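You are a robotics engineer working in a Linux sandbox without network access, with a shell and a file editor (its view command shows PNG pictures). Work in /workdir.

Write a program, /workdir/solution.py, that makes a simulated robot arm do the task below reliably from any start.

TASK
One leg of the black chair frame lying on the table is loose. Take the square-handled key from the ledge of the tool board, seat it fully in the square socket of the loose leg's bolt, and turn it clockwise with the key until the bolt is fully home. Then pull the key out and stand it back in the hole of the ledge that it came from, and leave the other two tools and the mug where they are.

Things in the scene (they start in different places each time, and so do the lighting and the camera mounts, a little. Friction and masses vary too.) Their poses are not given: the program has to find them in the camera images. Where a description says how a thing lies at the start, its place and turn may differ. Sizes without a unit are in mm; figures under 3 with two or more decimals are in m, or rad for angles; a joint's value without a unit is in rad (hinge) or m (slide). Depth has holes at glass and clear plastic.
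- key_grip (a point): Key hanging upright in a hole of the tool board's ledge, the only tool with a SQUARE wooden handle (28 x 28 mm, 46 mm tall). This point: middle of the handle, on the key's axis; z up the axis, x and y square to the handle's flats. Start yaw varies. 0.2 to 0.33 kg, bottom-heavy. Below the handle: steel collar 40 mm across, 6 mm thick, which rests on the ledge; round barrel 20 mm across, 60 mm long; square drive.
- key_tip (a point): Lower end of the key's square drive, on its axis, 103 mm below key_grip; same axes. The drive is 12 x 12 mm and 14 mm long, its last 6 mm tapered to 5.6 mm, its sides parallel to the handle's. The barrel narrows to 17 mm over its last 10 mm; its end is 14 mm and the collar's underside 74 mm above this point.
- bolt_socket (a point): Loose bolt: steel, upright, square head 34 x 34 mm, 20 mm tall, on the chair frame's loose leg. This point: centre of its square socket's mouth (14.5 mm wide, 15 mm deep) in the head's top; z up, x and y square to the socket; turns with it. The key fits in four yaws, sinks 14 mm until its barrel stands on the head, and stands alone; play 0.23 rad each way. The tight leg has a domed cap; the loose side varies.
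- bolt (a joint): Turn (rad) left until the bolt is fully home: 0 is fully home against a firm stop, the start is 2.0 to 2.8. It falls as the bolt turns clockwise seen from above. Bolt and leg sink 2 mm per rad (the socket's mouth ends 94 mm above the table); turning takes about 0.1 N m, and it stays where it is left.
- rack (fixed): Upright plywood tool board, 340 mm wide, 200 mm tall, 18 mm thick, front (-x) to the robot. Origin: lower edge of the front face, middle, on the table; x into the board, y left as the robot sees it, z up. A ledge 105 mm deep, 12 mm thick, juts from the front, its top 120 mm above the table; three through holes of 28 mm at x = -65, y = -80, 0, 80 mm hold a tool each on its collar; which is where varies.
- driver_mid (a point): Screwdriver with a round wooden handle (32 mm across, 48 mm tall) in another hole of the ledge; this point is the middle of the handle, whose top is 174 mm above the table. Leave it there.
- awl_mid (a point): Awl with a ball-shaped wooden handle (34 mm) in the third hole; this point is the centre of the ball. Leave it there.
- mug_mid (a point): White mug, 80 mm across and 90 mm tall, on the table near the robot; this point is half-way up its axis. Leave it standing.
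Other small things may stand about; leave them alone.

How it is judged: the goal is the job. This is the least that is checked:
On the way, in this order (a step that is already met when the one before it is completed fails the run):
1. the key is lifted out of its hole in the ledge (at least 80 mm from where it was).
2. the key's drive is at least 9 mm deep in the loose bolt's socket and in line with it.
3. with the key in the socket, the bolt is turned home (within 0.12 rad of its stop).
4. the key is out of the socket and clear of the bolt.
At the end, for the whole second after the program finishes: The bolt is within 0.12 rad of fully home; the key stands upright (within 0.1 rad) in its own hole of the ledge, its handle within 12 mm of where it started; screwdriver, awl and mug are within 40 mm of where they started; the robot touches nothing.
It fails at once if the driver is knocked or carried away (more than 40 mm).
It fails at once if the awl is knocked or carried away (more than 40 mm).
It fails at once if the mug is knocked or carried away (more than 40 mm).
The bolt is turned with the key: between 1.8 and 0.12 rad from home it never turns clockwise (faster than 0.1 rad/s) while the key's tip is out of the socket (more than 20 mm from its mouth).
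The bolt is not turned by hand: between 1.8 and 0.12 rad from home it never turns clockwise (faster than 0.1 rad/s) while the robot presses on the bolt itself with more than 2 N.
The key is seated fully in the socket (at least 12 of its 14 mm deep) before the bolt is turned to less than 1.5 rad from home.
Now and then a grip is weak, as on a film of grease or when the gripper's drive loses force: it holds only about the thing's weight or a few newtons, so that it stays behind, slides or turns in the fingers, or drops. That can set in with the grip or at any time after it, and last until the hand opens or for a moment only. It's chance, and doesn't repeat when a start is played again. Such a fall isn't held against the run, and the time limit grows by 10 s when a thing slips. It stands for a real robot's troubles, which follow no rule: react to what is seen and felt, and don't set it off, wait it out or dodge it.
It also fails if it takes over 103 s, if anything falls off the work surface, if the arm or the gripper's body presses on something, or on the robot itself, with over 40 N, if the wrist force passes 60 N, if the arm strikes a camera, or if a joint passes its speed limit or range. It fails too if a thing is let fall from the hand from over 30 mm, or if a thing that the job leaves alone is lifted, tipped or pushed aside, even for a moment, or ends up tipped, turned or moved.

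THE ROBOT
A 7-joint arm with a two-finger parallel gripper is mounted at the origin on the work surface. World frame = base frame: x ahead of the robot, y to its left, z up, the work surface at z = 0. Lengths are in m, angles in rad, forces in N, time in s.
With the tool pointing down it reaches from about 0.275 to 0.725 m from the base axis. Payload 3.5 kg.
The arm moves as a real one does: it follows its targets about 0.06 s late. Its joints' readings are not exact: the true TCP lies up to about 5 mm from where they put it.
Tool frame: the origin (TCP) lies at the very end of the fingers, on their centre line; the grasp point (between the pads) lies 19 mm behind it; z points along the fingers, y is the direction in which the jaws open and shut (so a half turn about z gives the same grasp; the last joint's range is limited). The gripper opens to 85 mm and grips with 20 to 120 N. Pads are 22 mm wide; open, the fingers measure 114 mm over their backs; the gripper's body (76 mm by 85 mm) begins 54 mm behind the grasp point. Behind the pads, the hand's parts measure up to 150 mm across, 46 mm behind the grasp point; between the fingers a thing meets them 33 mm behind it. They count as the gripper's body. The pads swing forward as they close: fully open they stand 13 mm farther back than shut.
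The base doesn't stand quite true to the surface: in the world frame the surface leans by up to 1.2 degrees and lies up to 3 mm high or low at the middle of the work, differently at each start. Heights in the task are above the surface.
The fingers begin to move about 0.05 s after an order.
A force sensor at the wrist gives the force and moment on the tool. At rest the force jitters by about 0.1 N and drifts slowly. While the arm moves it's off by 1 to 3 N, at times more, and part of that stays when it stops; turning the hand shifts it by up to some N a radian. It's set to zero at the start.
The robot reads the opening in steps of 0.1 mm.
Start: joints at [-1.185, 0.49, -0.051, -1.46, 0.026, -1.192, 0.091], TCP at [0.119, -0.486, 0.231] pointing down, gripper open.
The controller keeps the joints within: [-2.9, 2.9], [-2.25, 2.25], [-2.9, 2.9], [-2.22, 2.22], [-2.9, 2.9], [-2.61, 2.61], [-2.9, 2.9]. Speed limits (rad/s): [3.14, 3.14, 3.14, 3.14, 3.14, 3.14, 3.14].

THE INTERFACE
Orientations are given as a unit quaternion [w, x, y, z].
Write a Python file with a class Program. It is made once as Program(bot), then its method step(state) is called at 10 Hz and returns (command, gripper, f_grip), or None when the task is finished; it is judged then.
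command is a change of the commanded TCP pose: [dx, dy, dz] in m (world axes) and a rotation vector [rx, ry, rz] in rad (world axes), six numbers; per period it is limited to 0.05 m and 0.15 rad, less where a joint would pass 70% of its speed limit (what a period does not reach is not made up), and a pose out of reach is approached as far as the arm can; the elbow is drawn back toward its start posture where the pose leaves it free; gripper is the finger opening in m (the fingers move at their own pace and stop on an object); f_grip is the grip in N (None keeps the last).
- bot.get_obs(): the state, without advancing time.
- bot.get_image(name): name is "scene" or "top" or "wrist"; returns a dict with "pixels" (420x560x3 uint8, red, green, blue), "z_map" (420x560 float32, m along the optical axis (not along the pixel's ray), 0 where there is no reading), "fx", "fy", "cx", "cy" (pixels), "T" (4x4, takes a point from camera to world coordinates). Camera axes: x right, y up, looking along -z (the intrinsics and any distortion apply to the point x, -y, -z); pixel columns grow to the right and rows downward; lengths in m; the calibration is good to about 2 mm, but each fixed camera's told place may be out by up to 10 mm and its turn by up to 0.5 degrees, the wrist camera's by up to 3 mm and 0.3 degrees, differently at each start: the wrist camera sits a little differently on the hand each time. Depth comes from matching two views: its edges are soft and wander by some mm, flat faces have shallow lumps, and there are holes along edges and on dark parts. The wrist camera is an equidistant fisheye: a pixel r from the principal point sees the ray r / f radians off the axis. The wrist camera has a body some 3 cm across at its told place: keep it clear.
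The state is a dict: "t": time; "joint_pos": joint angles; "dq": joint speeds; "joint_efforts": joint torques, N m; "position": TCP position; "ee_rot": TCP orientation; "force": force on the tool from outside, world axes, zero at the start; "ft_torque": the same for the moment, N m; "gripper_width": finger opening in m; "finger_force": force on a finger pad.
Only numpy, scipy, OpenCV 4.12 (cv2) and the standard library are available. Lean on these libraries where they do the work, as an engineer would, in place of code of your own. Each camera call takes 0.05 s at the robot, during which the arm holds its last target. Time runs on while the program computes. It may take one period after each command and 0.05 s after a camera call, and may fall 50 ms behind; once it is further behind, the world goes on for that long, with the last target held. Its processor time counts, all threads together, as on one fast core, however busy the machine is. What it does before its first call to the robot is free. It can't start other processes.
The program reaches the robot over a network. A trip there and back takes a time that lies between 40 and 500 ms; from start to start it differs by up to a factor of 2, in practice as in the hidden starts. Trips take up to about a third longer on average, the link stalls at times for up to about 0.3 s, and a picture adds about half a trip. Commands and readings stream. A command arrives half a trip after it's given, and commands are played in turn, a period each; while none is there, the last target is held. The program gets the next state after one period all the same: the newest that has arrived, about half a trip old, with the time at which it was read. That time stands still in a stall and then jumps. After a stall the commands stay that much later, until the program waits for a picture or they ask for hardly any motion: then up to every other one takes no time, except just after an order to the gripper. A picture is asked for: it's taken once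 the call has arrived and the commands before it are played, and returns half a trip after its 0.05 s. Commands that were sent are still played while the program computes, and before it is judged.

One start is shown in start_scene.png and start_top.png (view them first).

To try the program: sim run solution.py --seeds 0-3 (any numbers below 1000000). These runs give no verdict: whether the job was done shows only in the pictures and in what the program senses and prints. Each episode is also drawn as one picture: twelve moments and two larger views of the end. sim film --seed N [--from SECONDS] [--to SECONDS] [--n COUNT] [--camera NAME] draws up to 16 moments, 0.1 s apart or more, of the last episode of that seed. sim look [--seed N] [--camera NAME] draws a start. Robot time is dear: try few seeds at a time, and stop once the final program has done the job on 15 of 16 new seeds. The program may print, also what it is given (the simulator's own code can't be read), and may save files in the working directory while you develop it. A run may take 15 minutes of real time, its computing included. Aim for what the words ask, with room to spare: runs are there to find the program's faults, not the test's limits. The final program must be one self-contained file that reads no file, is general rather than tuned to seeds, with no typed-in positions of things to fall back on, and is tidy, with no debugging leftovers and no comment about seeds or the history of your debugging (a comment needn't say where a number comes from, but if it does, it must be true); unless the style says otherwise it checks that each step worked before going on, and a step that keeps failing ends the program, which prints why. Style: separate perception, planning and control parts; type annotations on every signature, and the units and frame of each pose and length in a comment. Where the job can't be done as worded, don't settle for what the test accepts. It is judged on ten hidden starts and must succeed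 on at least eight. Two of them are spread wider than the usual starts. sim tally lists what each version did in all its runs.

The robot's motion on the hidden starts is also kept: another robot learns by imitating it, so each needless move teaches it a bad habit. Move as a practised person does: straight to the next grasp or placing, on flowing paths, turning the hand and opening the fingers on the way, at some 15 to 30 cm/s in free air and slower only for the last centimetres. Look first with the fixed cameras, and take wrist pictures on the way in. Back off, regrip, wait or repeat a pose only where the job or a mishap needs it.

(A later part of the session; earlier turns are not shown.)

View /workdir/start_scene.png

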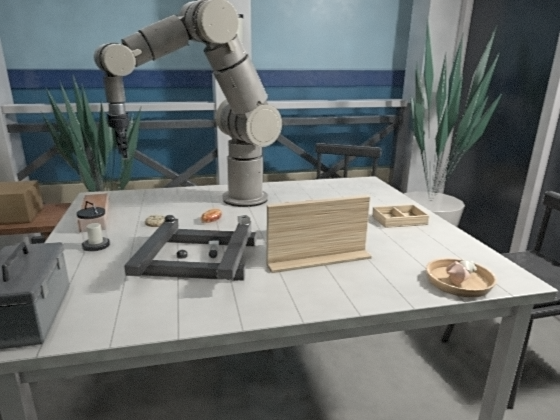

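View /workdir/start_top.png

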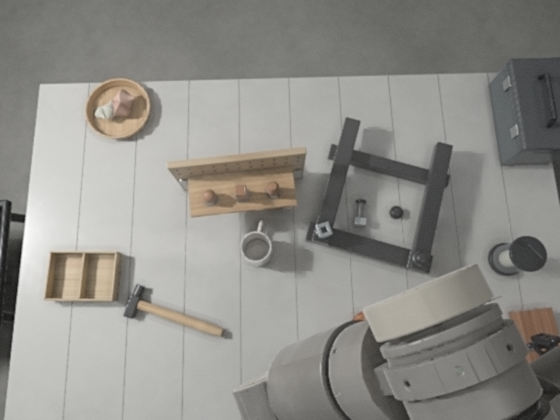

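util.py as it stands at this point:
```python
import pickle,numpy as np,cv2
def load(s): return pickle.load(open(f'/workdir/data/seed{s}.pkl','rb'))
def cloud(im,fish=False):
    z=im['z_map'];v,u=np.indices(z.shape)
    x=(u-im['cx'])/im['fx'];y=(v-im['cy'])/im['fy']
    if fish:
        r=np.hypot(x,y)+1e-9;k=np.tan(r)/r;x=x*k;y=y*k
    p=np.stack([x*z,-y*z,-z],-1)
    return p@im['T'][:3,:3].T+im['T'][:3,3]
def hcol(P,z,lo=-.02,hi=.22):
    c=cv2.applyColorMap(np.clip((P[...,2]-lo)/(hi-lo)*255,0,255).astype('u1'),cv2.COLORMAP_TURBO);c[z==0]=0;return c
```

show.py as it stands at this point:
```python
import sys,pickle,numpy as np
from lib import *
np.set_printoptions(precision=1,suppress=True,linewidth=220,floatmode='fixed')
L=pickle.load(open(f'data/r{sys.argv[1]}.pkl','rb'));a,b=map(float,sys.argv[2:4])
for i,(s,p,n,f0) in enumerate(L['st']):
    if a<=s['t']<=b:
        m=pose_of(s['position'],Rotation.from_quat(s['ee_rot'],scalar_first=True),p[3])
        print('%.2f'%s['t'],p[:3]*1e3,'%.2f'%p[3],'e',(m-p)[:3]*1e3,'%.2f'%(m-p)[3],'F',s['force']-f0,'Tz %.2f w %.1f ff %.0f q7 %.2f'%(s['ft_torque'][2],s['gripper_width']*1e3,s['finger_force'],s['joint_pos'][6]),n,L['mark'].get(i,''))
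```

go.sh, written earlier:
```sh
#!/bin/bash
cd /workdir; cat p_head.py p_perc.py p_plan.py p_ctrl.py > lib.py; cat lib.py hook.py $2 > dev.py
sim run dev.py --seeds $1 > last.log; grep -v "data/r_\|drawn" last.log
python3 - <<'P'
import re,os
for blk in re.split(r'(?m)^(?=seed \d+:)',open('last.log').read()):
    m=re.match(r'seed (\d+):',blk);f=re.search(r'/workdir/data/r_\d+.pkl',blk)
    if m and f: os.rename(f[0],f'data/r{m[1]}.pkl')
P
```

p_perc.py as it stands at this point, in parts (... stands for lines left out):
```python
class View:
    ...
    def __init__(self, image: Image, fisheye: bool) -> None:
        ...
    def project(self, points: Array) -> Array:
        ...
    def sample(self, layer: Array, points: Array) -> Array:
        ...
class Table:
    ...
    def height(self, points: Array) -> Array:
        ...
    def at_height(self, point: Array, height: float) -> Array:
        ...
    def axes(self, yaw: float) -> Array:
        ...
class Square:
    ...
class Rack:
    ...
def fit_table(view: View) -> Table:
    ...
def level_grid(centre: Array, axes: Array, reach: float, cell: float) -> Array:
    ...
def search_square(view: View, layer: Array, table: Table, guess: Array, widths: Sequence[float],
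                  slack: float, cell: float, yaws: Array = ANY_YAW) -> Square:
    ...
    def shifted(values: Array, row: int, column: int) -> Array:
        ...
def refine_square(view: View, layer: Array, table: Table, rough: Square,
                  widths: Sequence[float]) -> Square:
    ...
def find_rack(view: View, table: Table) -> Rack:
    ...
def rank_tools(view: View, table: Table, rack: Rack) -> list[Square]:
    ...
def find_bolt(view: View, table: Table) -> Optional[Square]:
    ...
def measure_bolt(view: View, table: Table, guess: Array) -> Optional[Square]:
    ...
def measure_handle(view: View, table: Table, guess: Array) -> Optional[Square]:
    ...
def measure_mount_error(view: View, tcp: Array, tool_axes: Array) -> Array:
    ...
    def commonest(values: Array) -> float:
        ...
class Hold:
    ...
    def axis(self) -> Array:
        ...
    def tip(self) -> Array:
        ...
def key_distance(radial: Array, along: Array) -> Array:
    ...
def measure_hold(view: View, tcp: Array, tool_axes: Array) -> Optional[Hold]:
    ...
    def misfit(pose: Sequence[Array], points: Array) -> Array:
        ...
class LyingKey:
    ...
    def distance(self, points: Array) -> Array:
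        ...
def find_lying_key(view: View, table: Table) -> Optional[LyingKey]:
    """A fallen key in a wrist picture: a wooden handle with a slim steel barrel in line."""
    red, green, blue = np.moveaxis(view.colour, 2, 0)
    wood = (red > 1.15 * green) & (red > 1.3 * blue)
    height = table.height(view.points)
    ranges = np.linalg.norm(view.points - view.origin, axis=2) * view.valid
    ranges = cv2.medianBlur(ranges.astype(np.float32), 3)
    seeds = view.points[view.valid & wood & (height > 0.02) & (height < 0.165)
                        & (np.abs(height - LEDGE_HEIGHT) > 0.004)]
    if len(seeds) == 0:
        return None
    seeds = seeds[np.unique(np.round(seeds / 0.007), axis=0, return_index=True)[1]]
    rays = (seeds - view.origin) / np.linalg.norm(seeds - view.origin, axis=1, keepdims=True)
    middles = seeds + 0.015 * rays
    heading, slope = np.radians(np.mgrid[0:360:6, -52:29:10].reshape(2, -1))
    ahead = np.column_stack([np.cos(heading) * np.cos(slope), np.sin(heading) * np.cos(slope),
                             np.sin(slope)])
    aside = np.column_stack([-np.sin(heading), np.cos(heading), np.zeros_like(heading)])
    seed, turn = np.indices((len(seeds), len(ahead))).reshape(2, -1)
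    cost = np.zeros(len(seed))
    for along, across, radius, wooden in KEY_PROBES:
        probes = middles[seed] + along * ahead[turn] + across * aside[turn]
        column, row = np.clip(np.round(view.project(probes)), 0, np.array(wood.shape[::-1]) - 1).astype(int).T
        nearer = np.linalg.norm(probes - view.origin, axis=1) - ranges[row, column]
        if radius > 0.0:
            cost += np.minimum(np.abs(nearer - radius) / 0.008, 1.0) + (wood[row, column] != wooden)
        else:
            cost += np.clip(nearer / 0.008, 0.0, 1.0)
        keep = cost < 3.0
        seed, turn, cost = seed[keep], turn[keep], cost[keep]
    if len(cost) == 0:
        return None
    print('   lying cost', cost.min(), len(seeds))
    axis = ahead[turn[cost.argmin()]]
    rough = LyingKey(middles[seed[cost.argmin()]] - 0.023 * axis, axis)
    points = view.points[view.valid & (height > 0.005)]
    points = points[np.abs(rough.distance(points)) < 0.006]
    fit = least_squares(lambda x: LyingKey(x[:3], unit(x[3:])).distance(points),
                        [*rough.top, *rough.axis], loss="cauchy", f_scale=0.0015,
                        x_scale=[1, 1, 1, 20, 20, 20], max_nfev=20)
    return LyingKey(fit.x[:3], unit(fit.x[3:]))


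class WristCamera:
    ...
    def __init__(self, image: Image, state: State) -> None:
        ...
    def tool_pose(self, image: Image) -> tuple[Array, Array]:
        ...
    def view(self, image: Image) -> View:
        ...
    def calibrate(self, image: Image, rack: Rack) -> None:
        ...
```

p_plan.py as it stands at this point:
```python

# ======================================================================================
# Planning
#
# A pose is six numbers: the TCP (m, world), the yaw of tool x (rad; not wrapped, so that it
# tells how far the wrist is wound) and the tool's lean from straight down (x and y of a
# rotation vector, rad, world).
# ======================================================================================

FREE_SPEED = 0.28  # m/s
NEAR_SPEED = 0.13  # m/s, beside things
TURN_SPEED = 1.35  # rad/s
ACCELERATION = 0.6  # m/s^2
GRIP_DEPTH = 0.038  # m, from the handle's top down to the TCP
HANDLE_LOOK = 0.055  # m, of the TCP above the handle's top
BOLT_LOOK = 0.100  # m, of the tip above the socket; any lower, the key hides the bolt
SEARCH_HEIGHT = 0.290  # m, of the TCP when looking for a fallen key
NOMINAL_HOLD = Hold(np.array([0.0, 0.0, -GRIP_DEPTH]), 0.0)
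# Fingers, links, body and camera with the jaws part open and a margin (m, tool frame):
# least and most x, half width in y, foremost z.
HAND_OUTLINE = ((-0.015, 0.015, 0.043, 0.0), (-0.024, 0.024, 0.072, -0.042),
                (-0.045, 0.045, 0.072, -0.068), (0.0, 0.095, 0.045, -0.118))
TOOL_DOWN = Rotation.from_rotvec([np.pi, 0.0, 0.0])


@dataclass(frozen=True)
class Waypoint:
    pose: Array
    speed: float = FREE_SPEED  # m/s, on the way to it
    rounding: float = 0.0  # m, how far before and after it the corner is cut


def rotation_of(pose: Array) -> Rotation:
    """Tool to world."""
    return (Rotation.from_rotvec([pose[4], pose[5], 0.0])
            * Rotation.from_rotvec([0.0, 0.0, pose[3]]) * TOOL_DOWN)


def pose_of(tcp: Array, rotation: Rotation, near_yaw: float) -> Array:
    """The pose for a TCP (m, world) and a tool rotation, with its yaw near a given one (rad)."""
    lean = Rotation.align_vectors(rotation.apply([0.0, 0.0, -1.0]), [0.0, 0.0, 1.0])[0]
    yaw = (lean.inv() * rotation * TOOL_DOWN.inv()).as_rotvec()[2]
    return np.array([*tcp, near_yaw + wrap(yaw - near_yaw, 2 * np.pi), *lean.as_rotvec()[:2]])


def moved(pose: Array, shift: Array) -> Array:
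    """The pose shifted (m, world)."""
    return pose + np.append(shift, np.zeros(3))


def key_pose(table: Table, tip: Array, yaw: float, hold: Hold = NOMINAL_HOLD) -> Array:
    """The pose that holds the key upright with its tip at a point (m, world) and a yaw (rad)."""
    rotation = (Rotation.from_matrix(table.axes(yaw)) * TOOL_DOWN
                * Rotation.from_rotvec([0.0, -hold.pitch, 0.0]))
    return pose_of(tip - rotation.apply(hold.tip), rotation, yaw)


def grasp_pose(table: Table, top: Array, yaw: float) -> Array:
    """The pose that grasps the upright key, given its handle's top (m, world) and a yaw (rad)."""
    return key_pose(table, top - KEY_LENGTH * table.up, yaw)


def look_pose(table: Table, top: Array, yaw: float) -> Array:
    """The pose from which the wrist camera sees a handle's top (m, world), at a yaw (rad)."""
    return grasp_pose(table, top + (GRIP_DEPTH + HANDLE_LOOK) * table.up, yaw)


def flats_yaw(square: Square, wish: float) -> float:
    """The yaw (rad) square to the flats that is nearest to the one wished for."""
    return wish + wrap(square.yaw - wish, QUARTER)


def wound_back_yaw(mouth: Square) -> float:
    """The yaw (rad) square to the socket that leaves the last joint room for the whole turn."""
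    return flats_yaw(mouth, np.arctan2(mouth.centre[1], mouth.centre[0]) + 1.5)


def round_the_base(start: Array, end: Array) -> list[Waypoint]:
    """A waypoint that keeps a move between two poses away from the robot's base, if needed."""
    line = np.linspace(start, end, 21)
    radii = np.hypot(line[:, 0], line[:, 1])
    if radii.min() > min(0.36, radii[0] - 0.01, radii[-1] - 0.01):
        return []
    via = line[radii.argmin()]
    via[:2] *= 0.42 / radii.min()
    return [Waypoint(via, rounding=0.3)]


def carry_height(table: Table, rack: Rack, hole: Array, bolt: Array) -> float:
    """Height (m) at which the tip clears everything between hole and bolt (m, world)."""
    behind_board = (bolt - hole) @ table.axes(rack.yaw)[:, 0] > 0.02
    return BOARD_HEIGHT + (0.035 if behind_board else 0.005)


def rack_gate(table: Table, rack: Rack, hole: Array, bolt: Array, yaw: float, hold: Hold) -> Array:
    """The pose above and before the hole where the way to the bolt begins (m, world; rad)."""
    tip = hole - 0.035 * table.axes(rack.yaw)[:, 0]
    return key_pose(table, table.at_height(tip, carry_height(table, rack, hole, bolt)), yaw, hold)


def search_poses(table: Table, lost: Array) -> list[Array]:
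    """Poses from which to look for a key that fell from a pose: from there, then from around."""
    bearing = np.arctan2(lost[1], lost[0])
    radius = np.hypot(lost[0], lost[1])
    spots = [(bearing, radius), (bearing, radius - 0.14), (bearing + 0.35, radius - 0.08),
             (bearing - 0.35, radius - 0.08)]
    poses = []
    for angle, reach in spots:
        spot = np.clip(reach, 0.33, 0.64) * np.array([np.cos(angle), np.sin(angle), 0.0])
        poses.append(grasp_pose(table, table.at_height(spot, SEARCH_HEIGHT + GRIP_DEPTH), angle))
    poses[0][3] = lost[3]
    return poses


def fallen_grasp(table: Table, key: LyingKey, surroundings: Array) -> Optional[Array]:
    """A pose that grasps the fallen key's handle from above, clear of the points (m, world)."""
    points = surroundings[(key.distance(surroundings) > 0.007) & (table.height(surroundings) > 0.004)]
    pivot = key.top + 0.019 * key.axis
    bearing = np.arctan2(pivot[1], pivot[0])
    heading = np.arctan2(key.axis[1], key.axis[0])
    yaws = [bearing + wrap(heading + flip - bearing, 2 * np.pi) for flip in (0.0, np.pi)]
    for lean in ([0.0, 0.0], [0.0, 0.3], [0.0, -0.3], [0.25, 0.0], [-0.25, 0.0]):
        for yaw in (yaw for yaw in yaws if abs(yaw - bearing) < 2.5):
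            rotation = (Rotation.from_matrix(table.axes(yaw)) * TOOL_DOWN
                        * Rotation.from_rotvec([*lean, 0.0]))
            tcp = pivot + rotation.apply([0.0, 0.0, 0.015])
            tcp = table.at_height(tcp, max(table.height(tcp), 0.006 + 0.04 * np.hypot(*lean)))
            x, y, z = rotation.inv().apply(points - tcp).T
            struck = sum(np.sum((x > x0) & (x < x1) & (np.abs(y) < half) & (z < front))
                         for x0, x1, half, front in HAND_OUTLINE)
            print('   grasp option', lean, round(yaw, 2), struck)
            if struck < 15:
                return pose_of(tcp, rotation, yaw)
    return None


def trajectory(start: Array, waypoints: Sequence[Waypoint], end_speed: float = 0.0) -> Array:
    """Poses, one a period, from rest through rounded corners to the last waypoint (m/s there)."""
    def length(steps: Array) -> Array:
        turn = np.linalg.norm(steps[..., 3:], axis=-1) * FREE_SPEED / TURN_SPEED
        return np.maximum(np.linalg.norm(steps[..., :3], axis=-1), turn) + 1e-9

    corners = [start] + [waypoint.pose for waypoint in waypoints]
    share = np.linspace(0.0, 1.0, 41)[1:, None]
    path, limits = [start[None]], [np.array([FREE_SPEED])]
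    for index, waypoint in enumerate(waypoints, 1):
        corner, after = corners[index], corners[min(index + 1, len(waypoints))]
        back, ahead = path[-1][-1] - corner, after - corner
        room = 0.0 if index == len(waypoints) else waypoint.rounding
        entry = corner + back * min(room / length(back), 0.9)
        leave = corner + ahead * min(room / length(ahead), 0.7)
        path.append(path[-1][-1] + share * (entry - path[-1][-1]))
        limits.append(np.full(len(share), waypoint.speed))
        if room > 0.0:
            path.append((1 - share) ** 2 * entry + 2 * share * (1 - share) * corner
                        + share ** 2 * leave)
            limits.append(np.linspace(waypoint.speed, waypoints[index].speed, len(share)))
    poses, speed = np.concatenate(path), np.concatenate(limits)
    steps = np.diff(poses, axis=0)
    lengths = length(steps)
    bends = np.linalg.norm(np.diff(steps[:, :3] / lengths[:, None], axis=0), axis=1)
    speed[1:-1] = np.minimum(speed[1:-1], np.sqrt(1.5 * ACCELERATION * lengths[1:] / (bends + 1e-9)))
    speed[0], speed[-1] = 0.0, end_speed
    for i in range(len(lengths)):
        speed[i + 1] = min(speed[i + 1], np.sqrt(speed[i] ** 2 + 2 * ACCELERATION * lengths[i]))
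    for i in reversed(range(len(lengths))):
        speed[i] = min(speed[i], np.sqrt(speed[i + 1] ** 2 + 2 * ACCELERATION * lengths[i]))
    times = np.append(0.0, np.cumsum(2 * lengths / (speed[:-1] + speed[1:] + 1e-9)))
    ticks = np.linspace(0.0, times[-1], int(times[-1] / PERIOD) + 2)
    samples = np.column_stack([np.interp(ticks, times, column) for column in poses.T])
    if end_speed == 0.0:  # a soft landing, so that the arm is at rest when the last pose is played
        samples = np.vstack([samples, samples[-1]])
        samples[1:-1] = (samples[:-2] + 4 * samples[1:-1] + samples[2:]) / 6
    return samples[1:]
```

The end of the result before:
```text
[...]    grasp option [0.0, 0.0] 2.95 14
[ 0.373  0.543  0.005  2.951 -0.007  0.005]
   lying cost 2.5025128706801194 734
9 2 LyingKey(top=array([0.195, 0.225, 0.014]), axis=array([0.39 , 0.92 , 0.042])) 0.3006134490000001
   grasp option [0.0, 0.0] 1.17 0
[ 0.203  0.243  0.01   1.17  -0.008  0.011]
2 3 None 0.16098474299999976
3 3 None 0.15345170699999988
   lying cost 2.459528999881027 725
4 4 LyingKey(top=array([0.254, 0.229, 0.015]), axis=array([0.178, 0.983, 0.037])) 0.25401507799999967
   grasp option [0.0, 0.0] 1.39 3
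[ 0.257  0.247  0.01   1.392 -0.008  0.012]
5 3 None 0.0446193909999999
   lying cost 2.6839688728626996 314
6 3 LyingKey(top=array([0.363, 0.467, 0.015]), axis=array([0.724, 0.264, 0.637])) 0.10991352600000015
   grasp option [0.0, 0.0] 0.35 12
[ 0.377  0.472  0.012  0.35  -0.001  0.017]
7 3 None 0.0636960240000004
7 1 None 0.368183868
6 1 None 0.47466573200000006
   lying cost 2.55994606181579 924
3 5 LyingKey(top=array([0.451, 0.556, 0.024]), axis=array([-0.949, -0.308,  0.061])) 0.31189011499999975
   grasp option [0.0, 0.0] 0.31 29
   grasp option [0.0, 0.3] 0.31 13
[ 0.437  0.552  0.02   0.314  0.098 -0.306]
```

```bash
cd /workdir; python3 - <<'E'
s=open('p_perc.py').read()
s=s.replace("keep = cost < 3.0","keep = cost < 1.8")
open('p_perc.py','w').write(s)
p=open('p_plan.py').read()
p=p.replace("least and most x, half width in y, foremost z.","least and most x, least and most |y|, foremost z.")
p=p.replace('''((-0.015, 0.015, 0.043, 0.0), (-0.024, 0.024, 0.072, -0.042),
                (-0.045, 0.045, 0.072, -0.068), (0.0, 0.095, 0.045, -0.118))''','''((-0.014, 0.014, 0.024, 0.044, 0.0), (-0.024, 0.024, 0.0, 0.072, -0.042),
                (-0.045, 0.045, 0.0, 0.072, -0.068), (0.0, 0.095, 0.0, 0.045, -0.118))''')
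p=p.replace('''(np.abs(y) < half) & (z < front))
                         for x0, x1, half, front in''','''(abs(y) >= y0) & (abs(y) < y1) & (z < front))
                         for x0, x1, y0, y1, front in''')
open('p_plan.py','w').write(p)
E
cat > inj2.py <<'E'
_Q=Program
class Program(_Q):
    FR=.45;done=False;n=0;BACK=False
    def step(s,st):
        r=super().step(st);a=s.arm
        if r and a.holding and not s.done and s.tight==s.BACK and np.linalg.norm(a.target[:2]-(s.mouth.centre if s.BACK else s.home)[:2])>s.FR*np.linalg.norm(s.mouth.centre[:2]-s.home[:2]):
            s.n+=1;s.done=s.n>=2;return r[0],.034,r[2]
        return r
E
./go.sh 8-9 inj2.py
```

```text
seed 8: ran (16.93 s, 0.8 s of it while the program computed)
  peaks (forces smoothed over 0.04 s; joint_speed as a share of its limit): {'wrist_N': 5.18, 'joint_speed': 0.41}
  printed:
    The key left the fingers at 8.8 s.
       lying cost 0.5121560451912612 566
       grasp option [0.0, 0.0] 2.45 0
       lying cost 0.7477379051727056 819
       grasp option [0.0, 0.0] 2.46 34
       grasp option [0.0, 0.0] -0.68 53
       grasp option [0.0, 0.3] 2.46 78
       grasp option [0.0, 0.3] -0.68 186
       grasp option [0.0, -0.3] 2.46 169
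       grasp option [0.0, -0.3] -0.68 64
       grasp option [0.25, 0.0] 2.46 117
       grasp option [0.25, 0.0] -0.68 69
       grasp option [-0.25, 0.0] 2.46 54
       grasp option [-0.25, 0.0] -0.68 31
    Stopped: the key has fallen where the hand cannot reach it.
       CHECK start 2.14 end 0.564
seed 9: ran (46.55 s, 1.31 s of it while the program computed)
  peaks (forces smoothed over 0.04 s; joint_speed as a share of its limit): {'wrist_N': 6.71, 'joint_speed': 0.49}
  printed:
    The key left the fingers at 8.0 s.
       lying cost 0.350473321250464 634
       grasp option [0.0, 0.0] 1.57 24
       grasp option [0.0, 0.0] -1.57 32
       grasp option [0.0, 0.3] 1.57 58
       grasp option [0.0, 0.3] -1.57 5
       lying cost 0.5026666230005976 327
       grasp option [0.0, 0.0] 1.6 75
       grasp option [0.0, 0.0] -1.54 82
       grasp option [0.0, 0.3] 1.6 254
       grasp option [0.0, 0.3] -1.54 14
       key LyingKey(top=array([ 0.53, -0.06,  0.03]), axis=array([-0.03,  0.98, -0.21]))
       loosen 29.593 35.44193076901138
       loosen 29.85918275640843 28.1741806701757
       loosen 30.064800928659896 24.354063437785953
       loosen 30.238584790641443 21.270457142964005
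       loosen 30.386671933499475 18.750591196585447
       loosen 30.513760193471022 16.67490581749007
       loosen 30.623551075283437 14.943124753190205
       loosen 30.71891044822669 13.49325375049375
       loosen 30.802187562814137 12.26792102213949
       loosen 30.875253571331967 11.225238663610071
       loosen 30.939630560195383 10.330963230226189
       loosen 30.9965552537806 9.557999898679554
       loosen 31.047038586269593 8.897376103559509
       loosen 31.092016720465924 8.316871016286314
       loosen 31.13215731226831 7.808909364393912
       loosen 31.168064890304926 7.364090323098935
       loosen 31.20026564299742 6.9719123595859855
       loosen 31.229198245993967 6.625873711891472
       loosen 31.255247193593064 6.3197897508507594
       loosen 31.27874544151682 6.047813973273151
       hold (array([ -4.12,   0.  , -50.44]), -0.8)
       lying cost 0.6233057526685615 368
       grasp option [0.0, 0.0] 1.59 41
       grasp option [0.0, 0.0] -1.55 29
       grasp option [0.0, 0.3] 1.59 133
       grasp option [0.0, 0.3] -1.55 23
       grasp option [0.0, -0.3] 1.59 32
       grasp option [0.0, -0.3] -1.55 127
       grasp option [0.25, 0.0] 1.59 203
       grasp option [0.25, 0.0] -1.55 4
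       lying cost 1.289290500872078 212
       grasp option [0.0, 0.0] 1.61 66
       grasp option [0.0, 0.0] -1.54 40
       grasp option [0.0, 0.3] 1.61 293
       grasp option [0.0, 0.3] -1.54 55
       grasp option [0.0, -0.3] 1.61 140
       grasp option [0.0, -0.3] -1.54 279
       grasp option [0.25, 0.0] 1.61 336
       grasp option [0.25, 0.0] -1.54 10
       key LyingKey(top=array([ 0.53, -0.05,  0.03]), axis=array([-0.03,  0.97, -0.23]))
       lying cost 0.7889518059304514 494
       grasp option [0.0, 0.0] 1.6 16
       grasp option [0.0, 0.0] -1.54 9
       lying cost 0.5157776521712449 430
       grasp option [0.0, 0.0] 1.6 73
       grasp option [0.0, 0.0] -1.54 55
       grasp option [0.0, 0.3] 1.6 293
       grasp option [0.0, 0.3] -1.54 48
       grasp option [0.0, -0.3] 1.6 43
       grasp option [0.0, -0.3] -1.54 279
       grasp option [0.25, 0.0] 1.6 441
       grasp option [0.25, 0.0] -1.54 13
       key LyingKey(top=array([ 0.53, -0.05,  0.03]), axis=array([-0.03,  0.97, -0.22]))
       lying cost 0.8572006662123874 508
       grasp option [0.0, 0.0] 1.57 21
       grasp option [0.0, 0.0] -1.57 13
       lying cost 0.6406381559349303 420
       grasp option [0.0, 0.0] 1.58 43
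       grasp option [0.0, 0.0] -1.56 27
       grasp option [0.0, 0.3] 1.58 158
       grasp option [0.0, 0.3] -1.56 48
       grasp option [0.0, -0.3] 1.58 54
       grasp option [0.0, -0.3] -1.56 148
       grasp option [0.25, 0.0] 1.58 322
       grasp option [0.25, 0.0] -1.56 15
       grasp option [-0.25, 0.0] 1.58 27
       grasp option [-0.25, 0.0] -1.56 295
    Stopped: the key has fallen where the hand cannot reach it.
       CHECK start 2.66 check failed 'NoneType' object has no attribute 'yaw'
2 run
```

```bash
cd /workdir; python3 - <<'E'
from util import *
rows=[]
for s,ks in ((8,(3,4,4)),(9,(3,4,5)),(9,(6,7,9))):
    L=pickle.load(open(f'data/r{s}.pkl','rb'));rows.append(np.hstack([L['im'][k][1]['pixels'][...,::-1] for k in ks]))
cv2.imwrite('a.png',np.vstack(rows))
E
python3 show.py 9 12.5 15.5; python3 show.py 9 22 26
```

View /workdir/a.png

```text
12.57 [546.2 -41.4 249.7] -1.10 e [7.6 0.8 6.5] 0.23 F [ 0.4 -0.2  0.4] Tz -0.01 w 54.0 ff 0 q7 0.97 regain_key/pick_up/follow 
12.66 [541.7 -40.9 247.3] -1.23 e [8.0 0.8 6.6] 0.24 F [ 1.8  0.1 -0.5] Tz -0.00 w 54.0 ff 0 q7 1.09 regain_key/pick_up/follow 
12.77 [537.7 -40.4 245.2] -1.35 e [7.2 1.0 6.1] 0.21 F [ 1.5 -1.2 -1.5] Tz -0.01 w 54.0 ff 0 q7 1.23 regain_key/pick_up/follow 
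12.87 [534.5 -40.0 243.5] -1.44 e [6.1 1.3 5.4] 0.18 F [ 0.5 -0.4  0.7] Tz -0.01 w 54.0 ff 0 q7 1.36 regain_key/pick_up/follow 
12.95 [532.3 -39.7 242.3] -1.50 e [4.9 1.5 4.7] 0.15 F [ 0.0 -0.5  0.3] Tz -0.01 w 54.0 ff 0 q7 1.46 regain_key/pick_up/follow 
13.07 [531.1 -39.6 241.7] -1.54 e [2.5 2.0 3.3] 0.09 F [0.0 0.7 0.5] Tz -0.01 w 54.0 ff 0 q7 1.56 regain_key/pick_up/follow 
13.15 [530.2 -39.4 241.2] -1.56 e [1.7 2.4 2.7] 0.06 F [-0.4 -1.0  0.7] Tz -0.02 w 54.0 ff 0 q7 1.62 regain_key/pick_up/follow 
13.27 [530.0 -39.4 241.1] -1.57 e [0.3 2.7 1.2] 0.02 F [ 0.8 -0.8  0.3] Tz -0.00 w 54.0 ff 0 q7 1.66 regain_key/pick_up/follow 
13.72 [529.7 -35.9 238.0] -1.56 e [ 0.0 -2.0  3.9] -0.00 F [ 0.3 -0.4  0.1] Tz -0.00 w 54.0 ff 0 q7 1.70 regain_key/pick_up/follow 
13.82 [529.8 -33.8 229.6] -1.56 e [ 0.2 -4.4 12.3] -0.00 F [-0.1 -0.1 -0.0] Tz -0.01 w 54.0 ff 0 q7 1.70 regain_key/pick_up/follow 
13.92 [529.9 -30.4 215.7] -1.56 e [ 0.8 -8.4 23.7] -0.01 F [ 0.2 -1.6  1.0] Tz -0.01 w 54.0 ff 0 q7 1.70 regain_key/pick_up/follow 
14.03 [530.1 -25.5 196.2] -1.56 e [  0.4 -10.2  34.2] -0.01 F [-0.7  0.5  1.8] Tz -0.01 w 54.0 ff 0 q7 1.71 regain_key/pick_up/follow 
14.12 [530.4 -19.6 171.9] -1.55 e [  0.2 -13.8  44.4] -0.01 F [-0.2 -0.2  1.7] Tz -0.01 w 54.0 ff 0 q7 1.73 regain_key/pick_up/follow 
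14.22 [530.7 -14.8 146.7] -1.54 e [  0.3 -13.7  50.0] -0.02 F [-0.9 -0.3  1.0] Tz -0.00 w 54.0 ff 0 q7 1.74 regain_key/pick_up/follow 
14.32 [530.8 -13.5 124.5] -1.54 e [ 0.3 -9.5 50.1] -0.01 F [-0.3  0.8  1.3] Tz -0.01 w 54.0 ff 0 q7 1.76 regain_key/pick_up/follow 
14.43 [530.9 -15.1 106.2] -1.54 e [ 0.1 -2.1 40.4] -0.01 F [ 1.1 -0.4  0.4] Tz -0.01 w 54.0 ff 0 q7 1.78 regain_key/pick_up/follow 
14.53 [530.9 -18.2  91.2] -1.54 e [-0.2  3.0 32.4] -0.00 F [ 2.3  0.8 -1.2] Tz -0.01 w 54.0 ff 0 q7 1.79 regain_key/pick_up/follow 
14.61 [530.8 -22.0  78.5] -1.54 e [-0.1  6.4 29.4] -0.00 F [ 1.5 -0.1  0.0] Tz -0.01 w 54.0 ff 0 q7 1.80 regain_key/pick_up/follow 
14.72 [530.8 -25.9  66.3] -1.54 e [ 0.1  6.8 25.1] -0.00 F [ 0.4 -0.5  0.1] Tz 0.01 w 54.0 ff 0 q7 1.80 regain_key/pick_up/follow 
14.81 [530.8 -29.7  54.2] -1.54 e [ 0.2  7.1 25.5] -0.00 F [ 0.5 -1.0  0.7] Tz -0.01 w 54.0 ff 0 q7 1.81 regain_key/pick_up/follow 
14.92 [530.7 -33.6  42.1] -1.54 e [ 0.6  6.7 24.8] -0.00 F [ 1.2 -0.1  0.6] Tz -0.01 w 54.0 ff 0 q7 1.81 regain_key/pick_up/follow 
15.03 [530.7 -37.2  30.7] -1.54 e [ 0.5  5.8 23.1] -0.00 F [1.4 0.9 0.5] Tz 0.00 w 54.0 ff 0 q7 1.81 regain_key/pick_up/follow 
15.12 [530.7 -39.8  22.8] -1.54 e [ 0.4  4.3 18.8] -0.00 F [0.5 0.3 0.5] Tz -0.00 w 54.0 ff 0 q7 1.82 regain_key/pick_up/follow 
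15.22 [530.7 -40.8  19.6] -1.54 e [ 0.1  1.6 10.6] -0.00 F [-0.5 -0.4 -0.3] Tz 0.00 w 54.0 ff 0 q7 1.82 regain_key/pick_up/follow 
15.32 [530.7 -40.9  19.1] -1.54 e [-0.4 -1.0  2.8] -0.00 F [ 0.3 -0.7 -0.9] Tz -0.00 w 54.0 ff 0 q7 1.82 regain_key/pick_up/follow 
15.42 [530.7 -40.9  19.1] -1.54 e [-0.4 -2.0 -0.1] -0.00 F [-0.1 -0.5 -0.4] Tz -0.00 w 54.0 ff 0 q7 1.83 regain_key/pick_up/close/wait 
22.02 [530.7 -40.9  19.1] -1.54 e [ 0.2 -1.9 -0.1] -0.00 F [ 0.0 -0.2 -1.0] Tz -0.00 w 31.1 ff 9 q7 1.91 regain_key/pick_up/loosen/wait 
22.12 [530.7 -40.9  19.1] -1.54 e [ 0.2 -1.9 -0.1] -0.00 F [ 0.2 -0.2 -1.2] Tz 0.00 w 31.1 ff 9 q7 1.91 regain_key/pick_up/loosen/wait 
22.22 [530.7 -40.9  19.1] -1.54 e [ 0.2 -1.9 -0.1] -0.00 F [-0.1 -0.1 -1.1] Tz 0.01 w 31.1 ff 9 q7 1.91 regain_key/pick_up/loosen/wait 
22.32 [530.7 -40.9  19.1] -1.54 e [ 0.2 -1.9 -0.1] -0.00 F [-0.1 -0.1 -1.1] Tz -0.00 w 31.1 ff 8 q7 1.91 regain_key/pick_up/loosen/wait 
22.43 [530.7 -40.9  19.1] -1.54 e [ 0.2 -1.9 -0.1] -0.00 F [-0.0 -0.2 -1.2] Tz -0.00 w 31.1 ff 8 q7 1.91 regain_key/pick_up/loosen/wait 
22.52 [530.7 -40.9  19.1] -1.54 e [ 0.1 -1.9 -0.1] -0.00 F [ 0.0 -0.1 -1.0] Tz 0.00 w 31.1 ff 8 q7 1.91 regain_key/pick_up/loosen/wait 
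22.62 [530.7 -40.9  19.1] -1.54 e [ 0.1 -1.9 -0.1] -0.00 F [-0.1 -0.3 -1.1] Tz -0.00 w 31.1 ff 8 q7 1.91 regain_key/pick_up/loosen/wait 
22.73 [530.7 -40.9  19.1] -1.54 e [ 0.1 -1.9 -0.1] -0.00 F [-0.0 -0.2 -1.1] Tz -0.00 w 31.2 ff 8 q7 1.91 regain_key/pick_up/loosen/wait 
22.82 [530.7 -40.9  19.1] -1.54 e [ 0.1 -1.9 -0.1] -0.00 F [-0.1 -0.2 -0.9] Tz 0.00 w 31.2 ff 8 q7 1.91 regain_key/pick_up/loosen/wait 
22.93 [530.7 -40.9  19.1] -1.54 e [ 0.1 -1.9 -0.1] -0.00 F [-0.2 -0.2 -1.0] Tz 0.00 w 31.2 ff 8 q7 1.92 regain_key/pick_up/loosen/wait 
23.02 [530.7 -40.9  19.1] -1.54 e [ 0.1 -1.9 -0.1] -0.00 F [ 0.0 -0.3 -1.2] Tz -0.00 w 31.2 ff 8 q7 1.92 regain_key/pick_up/loosen/wait 
23.12 [530.7 -40.9  19.1] -1.54 e [ 0.1 -1.9 -0.1] -0.00 F [ 0.0 -0.3 -1.2] Tz 0.00 w 31.2 ff 7 q7 1.92 regain_key/pick_up/loosen/wait 
23.23 [530.7 -40.9  19.1] -1.54 e [ 0.1 -1.9 -0.1] -0.00 F [ 0.0 -0.2 -1.2] Tz -0.00 w 31.2 ff 7 q7 1.92 regain_key/pick_up/loosen/wait 
23.32 [530.7 -40.9  19.1] -1.54 e [ 0.1 -1.9 -0.1] -0.00 F [ 0.0 -0.1 -1.0] Tz -0.00 w 31.2 ff 7 q7 1.92 regain_key/pick_up/loosen/wait 
23.41 [530.7 -40.9  19.1] -1.54 e [ 0.1 -1.9 -0.1] -0.00 F [ 0.2 -0.2 -0.8] Tz 0.00 w 31.2 ff 7 q7 1.92 regain_key/pick_up/loosen/wait 
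23.52 [530.7 -40.9  19.1] -1.54 e [ 0.1 -1.9 -0.1] -0.00 F [ 0.2 -0.1 -1.1] Tz -0.00 w 31.2 ff 7 q7 1.92 regain_key/pick_up/loosen/wait 
23.62 [530.7 -40.9  19.1] -1.54 e [ 0.1 -1.9 -0.1] -0.00 F [ 0.0 -0.4 -1.1] Tz -0.01 w 31.2 ff 7 q7 1.92 regain_key/pick_up/loosen/wait 
23.71 [530.7 -40.9  19.1] -1.54 e [ 0.1 -1.9 -0.1] -0.00 F [ 0.0 -0.1 -1.0] Tz -0.00 w 31.2 ff 7 q7 1.92 regain_key/pick_up/loosen/wait 
23.82 [530.7 -40.9  19.1] -1.54 e [ 0.1 -1.9 -0.1] -0.00 F [-0.1 -0.1 -1.0] Tz -0.01 w 31.2 ff 7 q7 1.92 regain_key/pick_up/loosen/wait 
23.93 [530.7 -40.9  19.1] -1.54 e [ 0.1 -1.9 -0.1] -0.00 F [-0.0 -0.1 -1.1] Tz -0.00 w 31.2 ff 7 q7 1.92 regain_key/pick_up/loosen/wait 
24.01 [530.7 -40.9  19.1] -1.54 e [ 0.1 -1.9 -0.1] -0.00 F [ 0.2 -0.1 -0.9] Tz -0.00 w 31.2 ff 7 q7 1.92 regain_key/pick_up/loosen/wait 
24.11 [530.7 -40.9  19.1] -1.54 e [ 0.1 -1.9 -0.1] -0.00 F [ 0.0 -0.1 -1.0] Tz 0.00 w 31.2 ff 7 q7 1.92 regain_key/pick_up/loosen/wait 
24.21 [530.7 -40.9  19.1] -1.54 e [ 0.1 -1.9 -0.1] -0.00 F [-0.0 -0.1 -1.2] Tz -0.00 w 31.2 ff 7 q7 1.92 regain_key/pick_up/loosen/wait 
24.32 [530.7 -40.9  19.1] -1.54 e [ 0.1 -1.9 -0.1] -0.00 F [ 0.2 -0.0 -1.0] Tz -0.00 w 31.3 ff 6 q7 1.92 regain_key/pick_up/loosen/wait 
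24.42 [530.7 -40.9  19.1] -1.54 e [ 0.1 -1.9 -0.1] -0.00 F [ 0.0 -0.1 -1.0] Tz -0.00 w 31.3 ff 6 q7 1.92 regain_key/pick_up/loosen/wait 
24.52 [530.7 -40.9  19.1] -1.54 e [ 0.1 -1.9 -0.1] -0.00 F [ 0.1 -0.1 -1.2] Tz -0.00 w 31.3 ff 6 q7 1.92 regain_key/pick_up/loosen/wait 
24.62 [530.7 -40.9  19.1] -1.54 e [ 0.1 -1.9 -0.1] -0.00 F [-0.1  0.0 -1.0] Tz -0.01 w 31.3 ff 6 q7 1.92 regain_key/pick_up/loosen/wait 
24.72 [530.7 -40.9  19.1] -1.54 e [ 0.1 -1.9 -0.1] -0.00 F [ 0.1 -0.0 -1.1] Tz -0.00 w 31.3 ff 6 q7 1.92 regain_key/pick_up/loosen/wait 
24.82 [530.7 -40.9  19.1] -1.54 e [ 0.1 -1.9 -0.1] -0.00 F [ 0.1  0.0 -1.2] Tz 0.00 w 31.3 ff 6 q7 1.92 regain_key/pick_up/loosen/wait 
24.93 [530.7 -40.7  22.7] -1.54 e [ 0.1 -2.1 -3.7] -0.00 F [ 0.0 -0.1 -1.1] Tz -0.00 w 31.3 ff 6 q7 1.92 regain_key/pick_up/follow 
25.01 [530.8 -40.4  28.9] -1.54 e [-0.0 -2.4 -9.9] -0.00 F [ 0.1 -0.1 -1.0] Tz -0.00 w 31.3 ff 6 q7 1.92 regain_key/pick_up/follow 
25.12 [530.9 -40.0  35.8] -1.54 e [ -0.0  -2.3 -16.6] 0.00 F [-0.3  1.0 -1.9] Tz -0.01 w 31.3 ff 6 q7 1.91 regain_key/pick_up/follow 
25.23 [530.9 -39.6  42.7] -1.54 e [  0.1  -2.7 -18.8] 0.00 F [-0.5  0.6 -1.5] Tz 0.01 w 31.3 ff 0 q7 1.90 regain_key/pick_up/follow 
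25.32 [531.0 -39.3  49.7] -1.54 e [  0.5  -3.4 -17.9] -0.00 F [-0.4 -0.6 -0.1] Tz 0.00 w 31.3 ff 0 q7 1.88 regain_key/pick_up/follow 
25.43 [531.1 -38.9  56.6] -1.54 e [  0.7  -3.6 -17.3] -0.00 F [ 0.0 -0.4  1.3] Tz -0.00 w 31.3 ff 0 q7 1.85 regain_key/pick_up/follow 
25.52 [531.1 -38.5  63.5] -1.54 e [ -0.0  -3.6 -17.7] -0.00 F [ 0.3 -0.3 -0.3] Tz -0.01 w 31.3 ff 0 q7 1.82 regain_key/pick_up/follow 
25.62 [531.2 -38.1  70.5] -1.54 e [ -1.4  -3.7 -18.5] -0.00 F [ 0.3 -1.0  1.1] Tz -0.01 w 31.3 ff 0 q7 1.80 regain_key/pick_up/follow 
25.72 [531.3 -37.7  77.4] -1.54 e [ -1.5  -3.6 -19.3] -0.00 F [ 0.9 -1.4 -0.5] Tz -0.02 w 31.3 ff 0 q7 1.78 regain_key/pick_up/follow 
25.81 [531.4 -37.3  84.4] -1.54 e [ -0.7  -3.4 -19.6] -0.00 F [-0.5 -0.4 -0.4] Tz -0.01 w 31.3 ff 0 q7 1.75 regain_key/pick_up/follow 
25.93 [531.4 -37.0  91.3] -1.54 e [ -0.5  -3.2 -18.4] -0.00 F [ 0.4 -0.1 -0.1] Tz -0.00 w 31.3 ff 0 q7 1.73 regain_key/pick_up/follow
```

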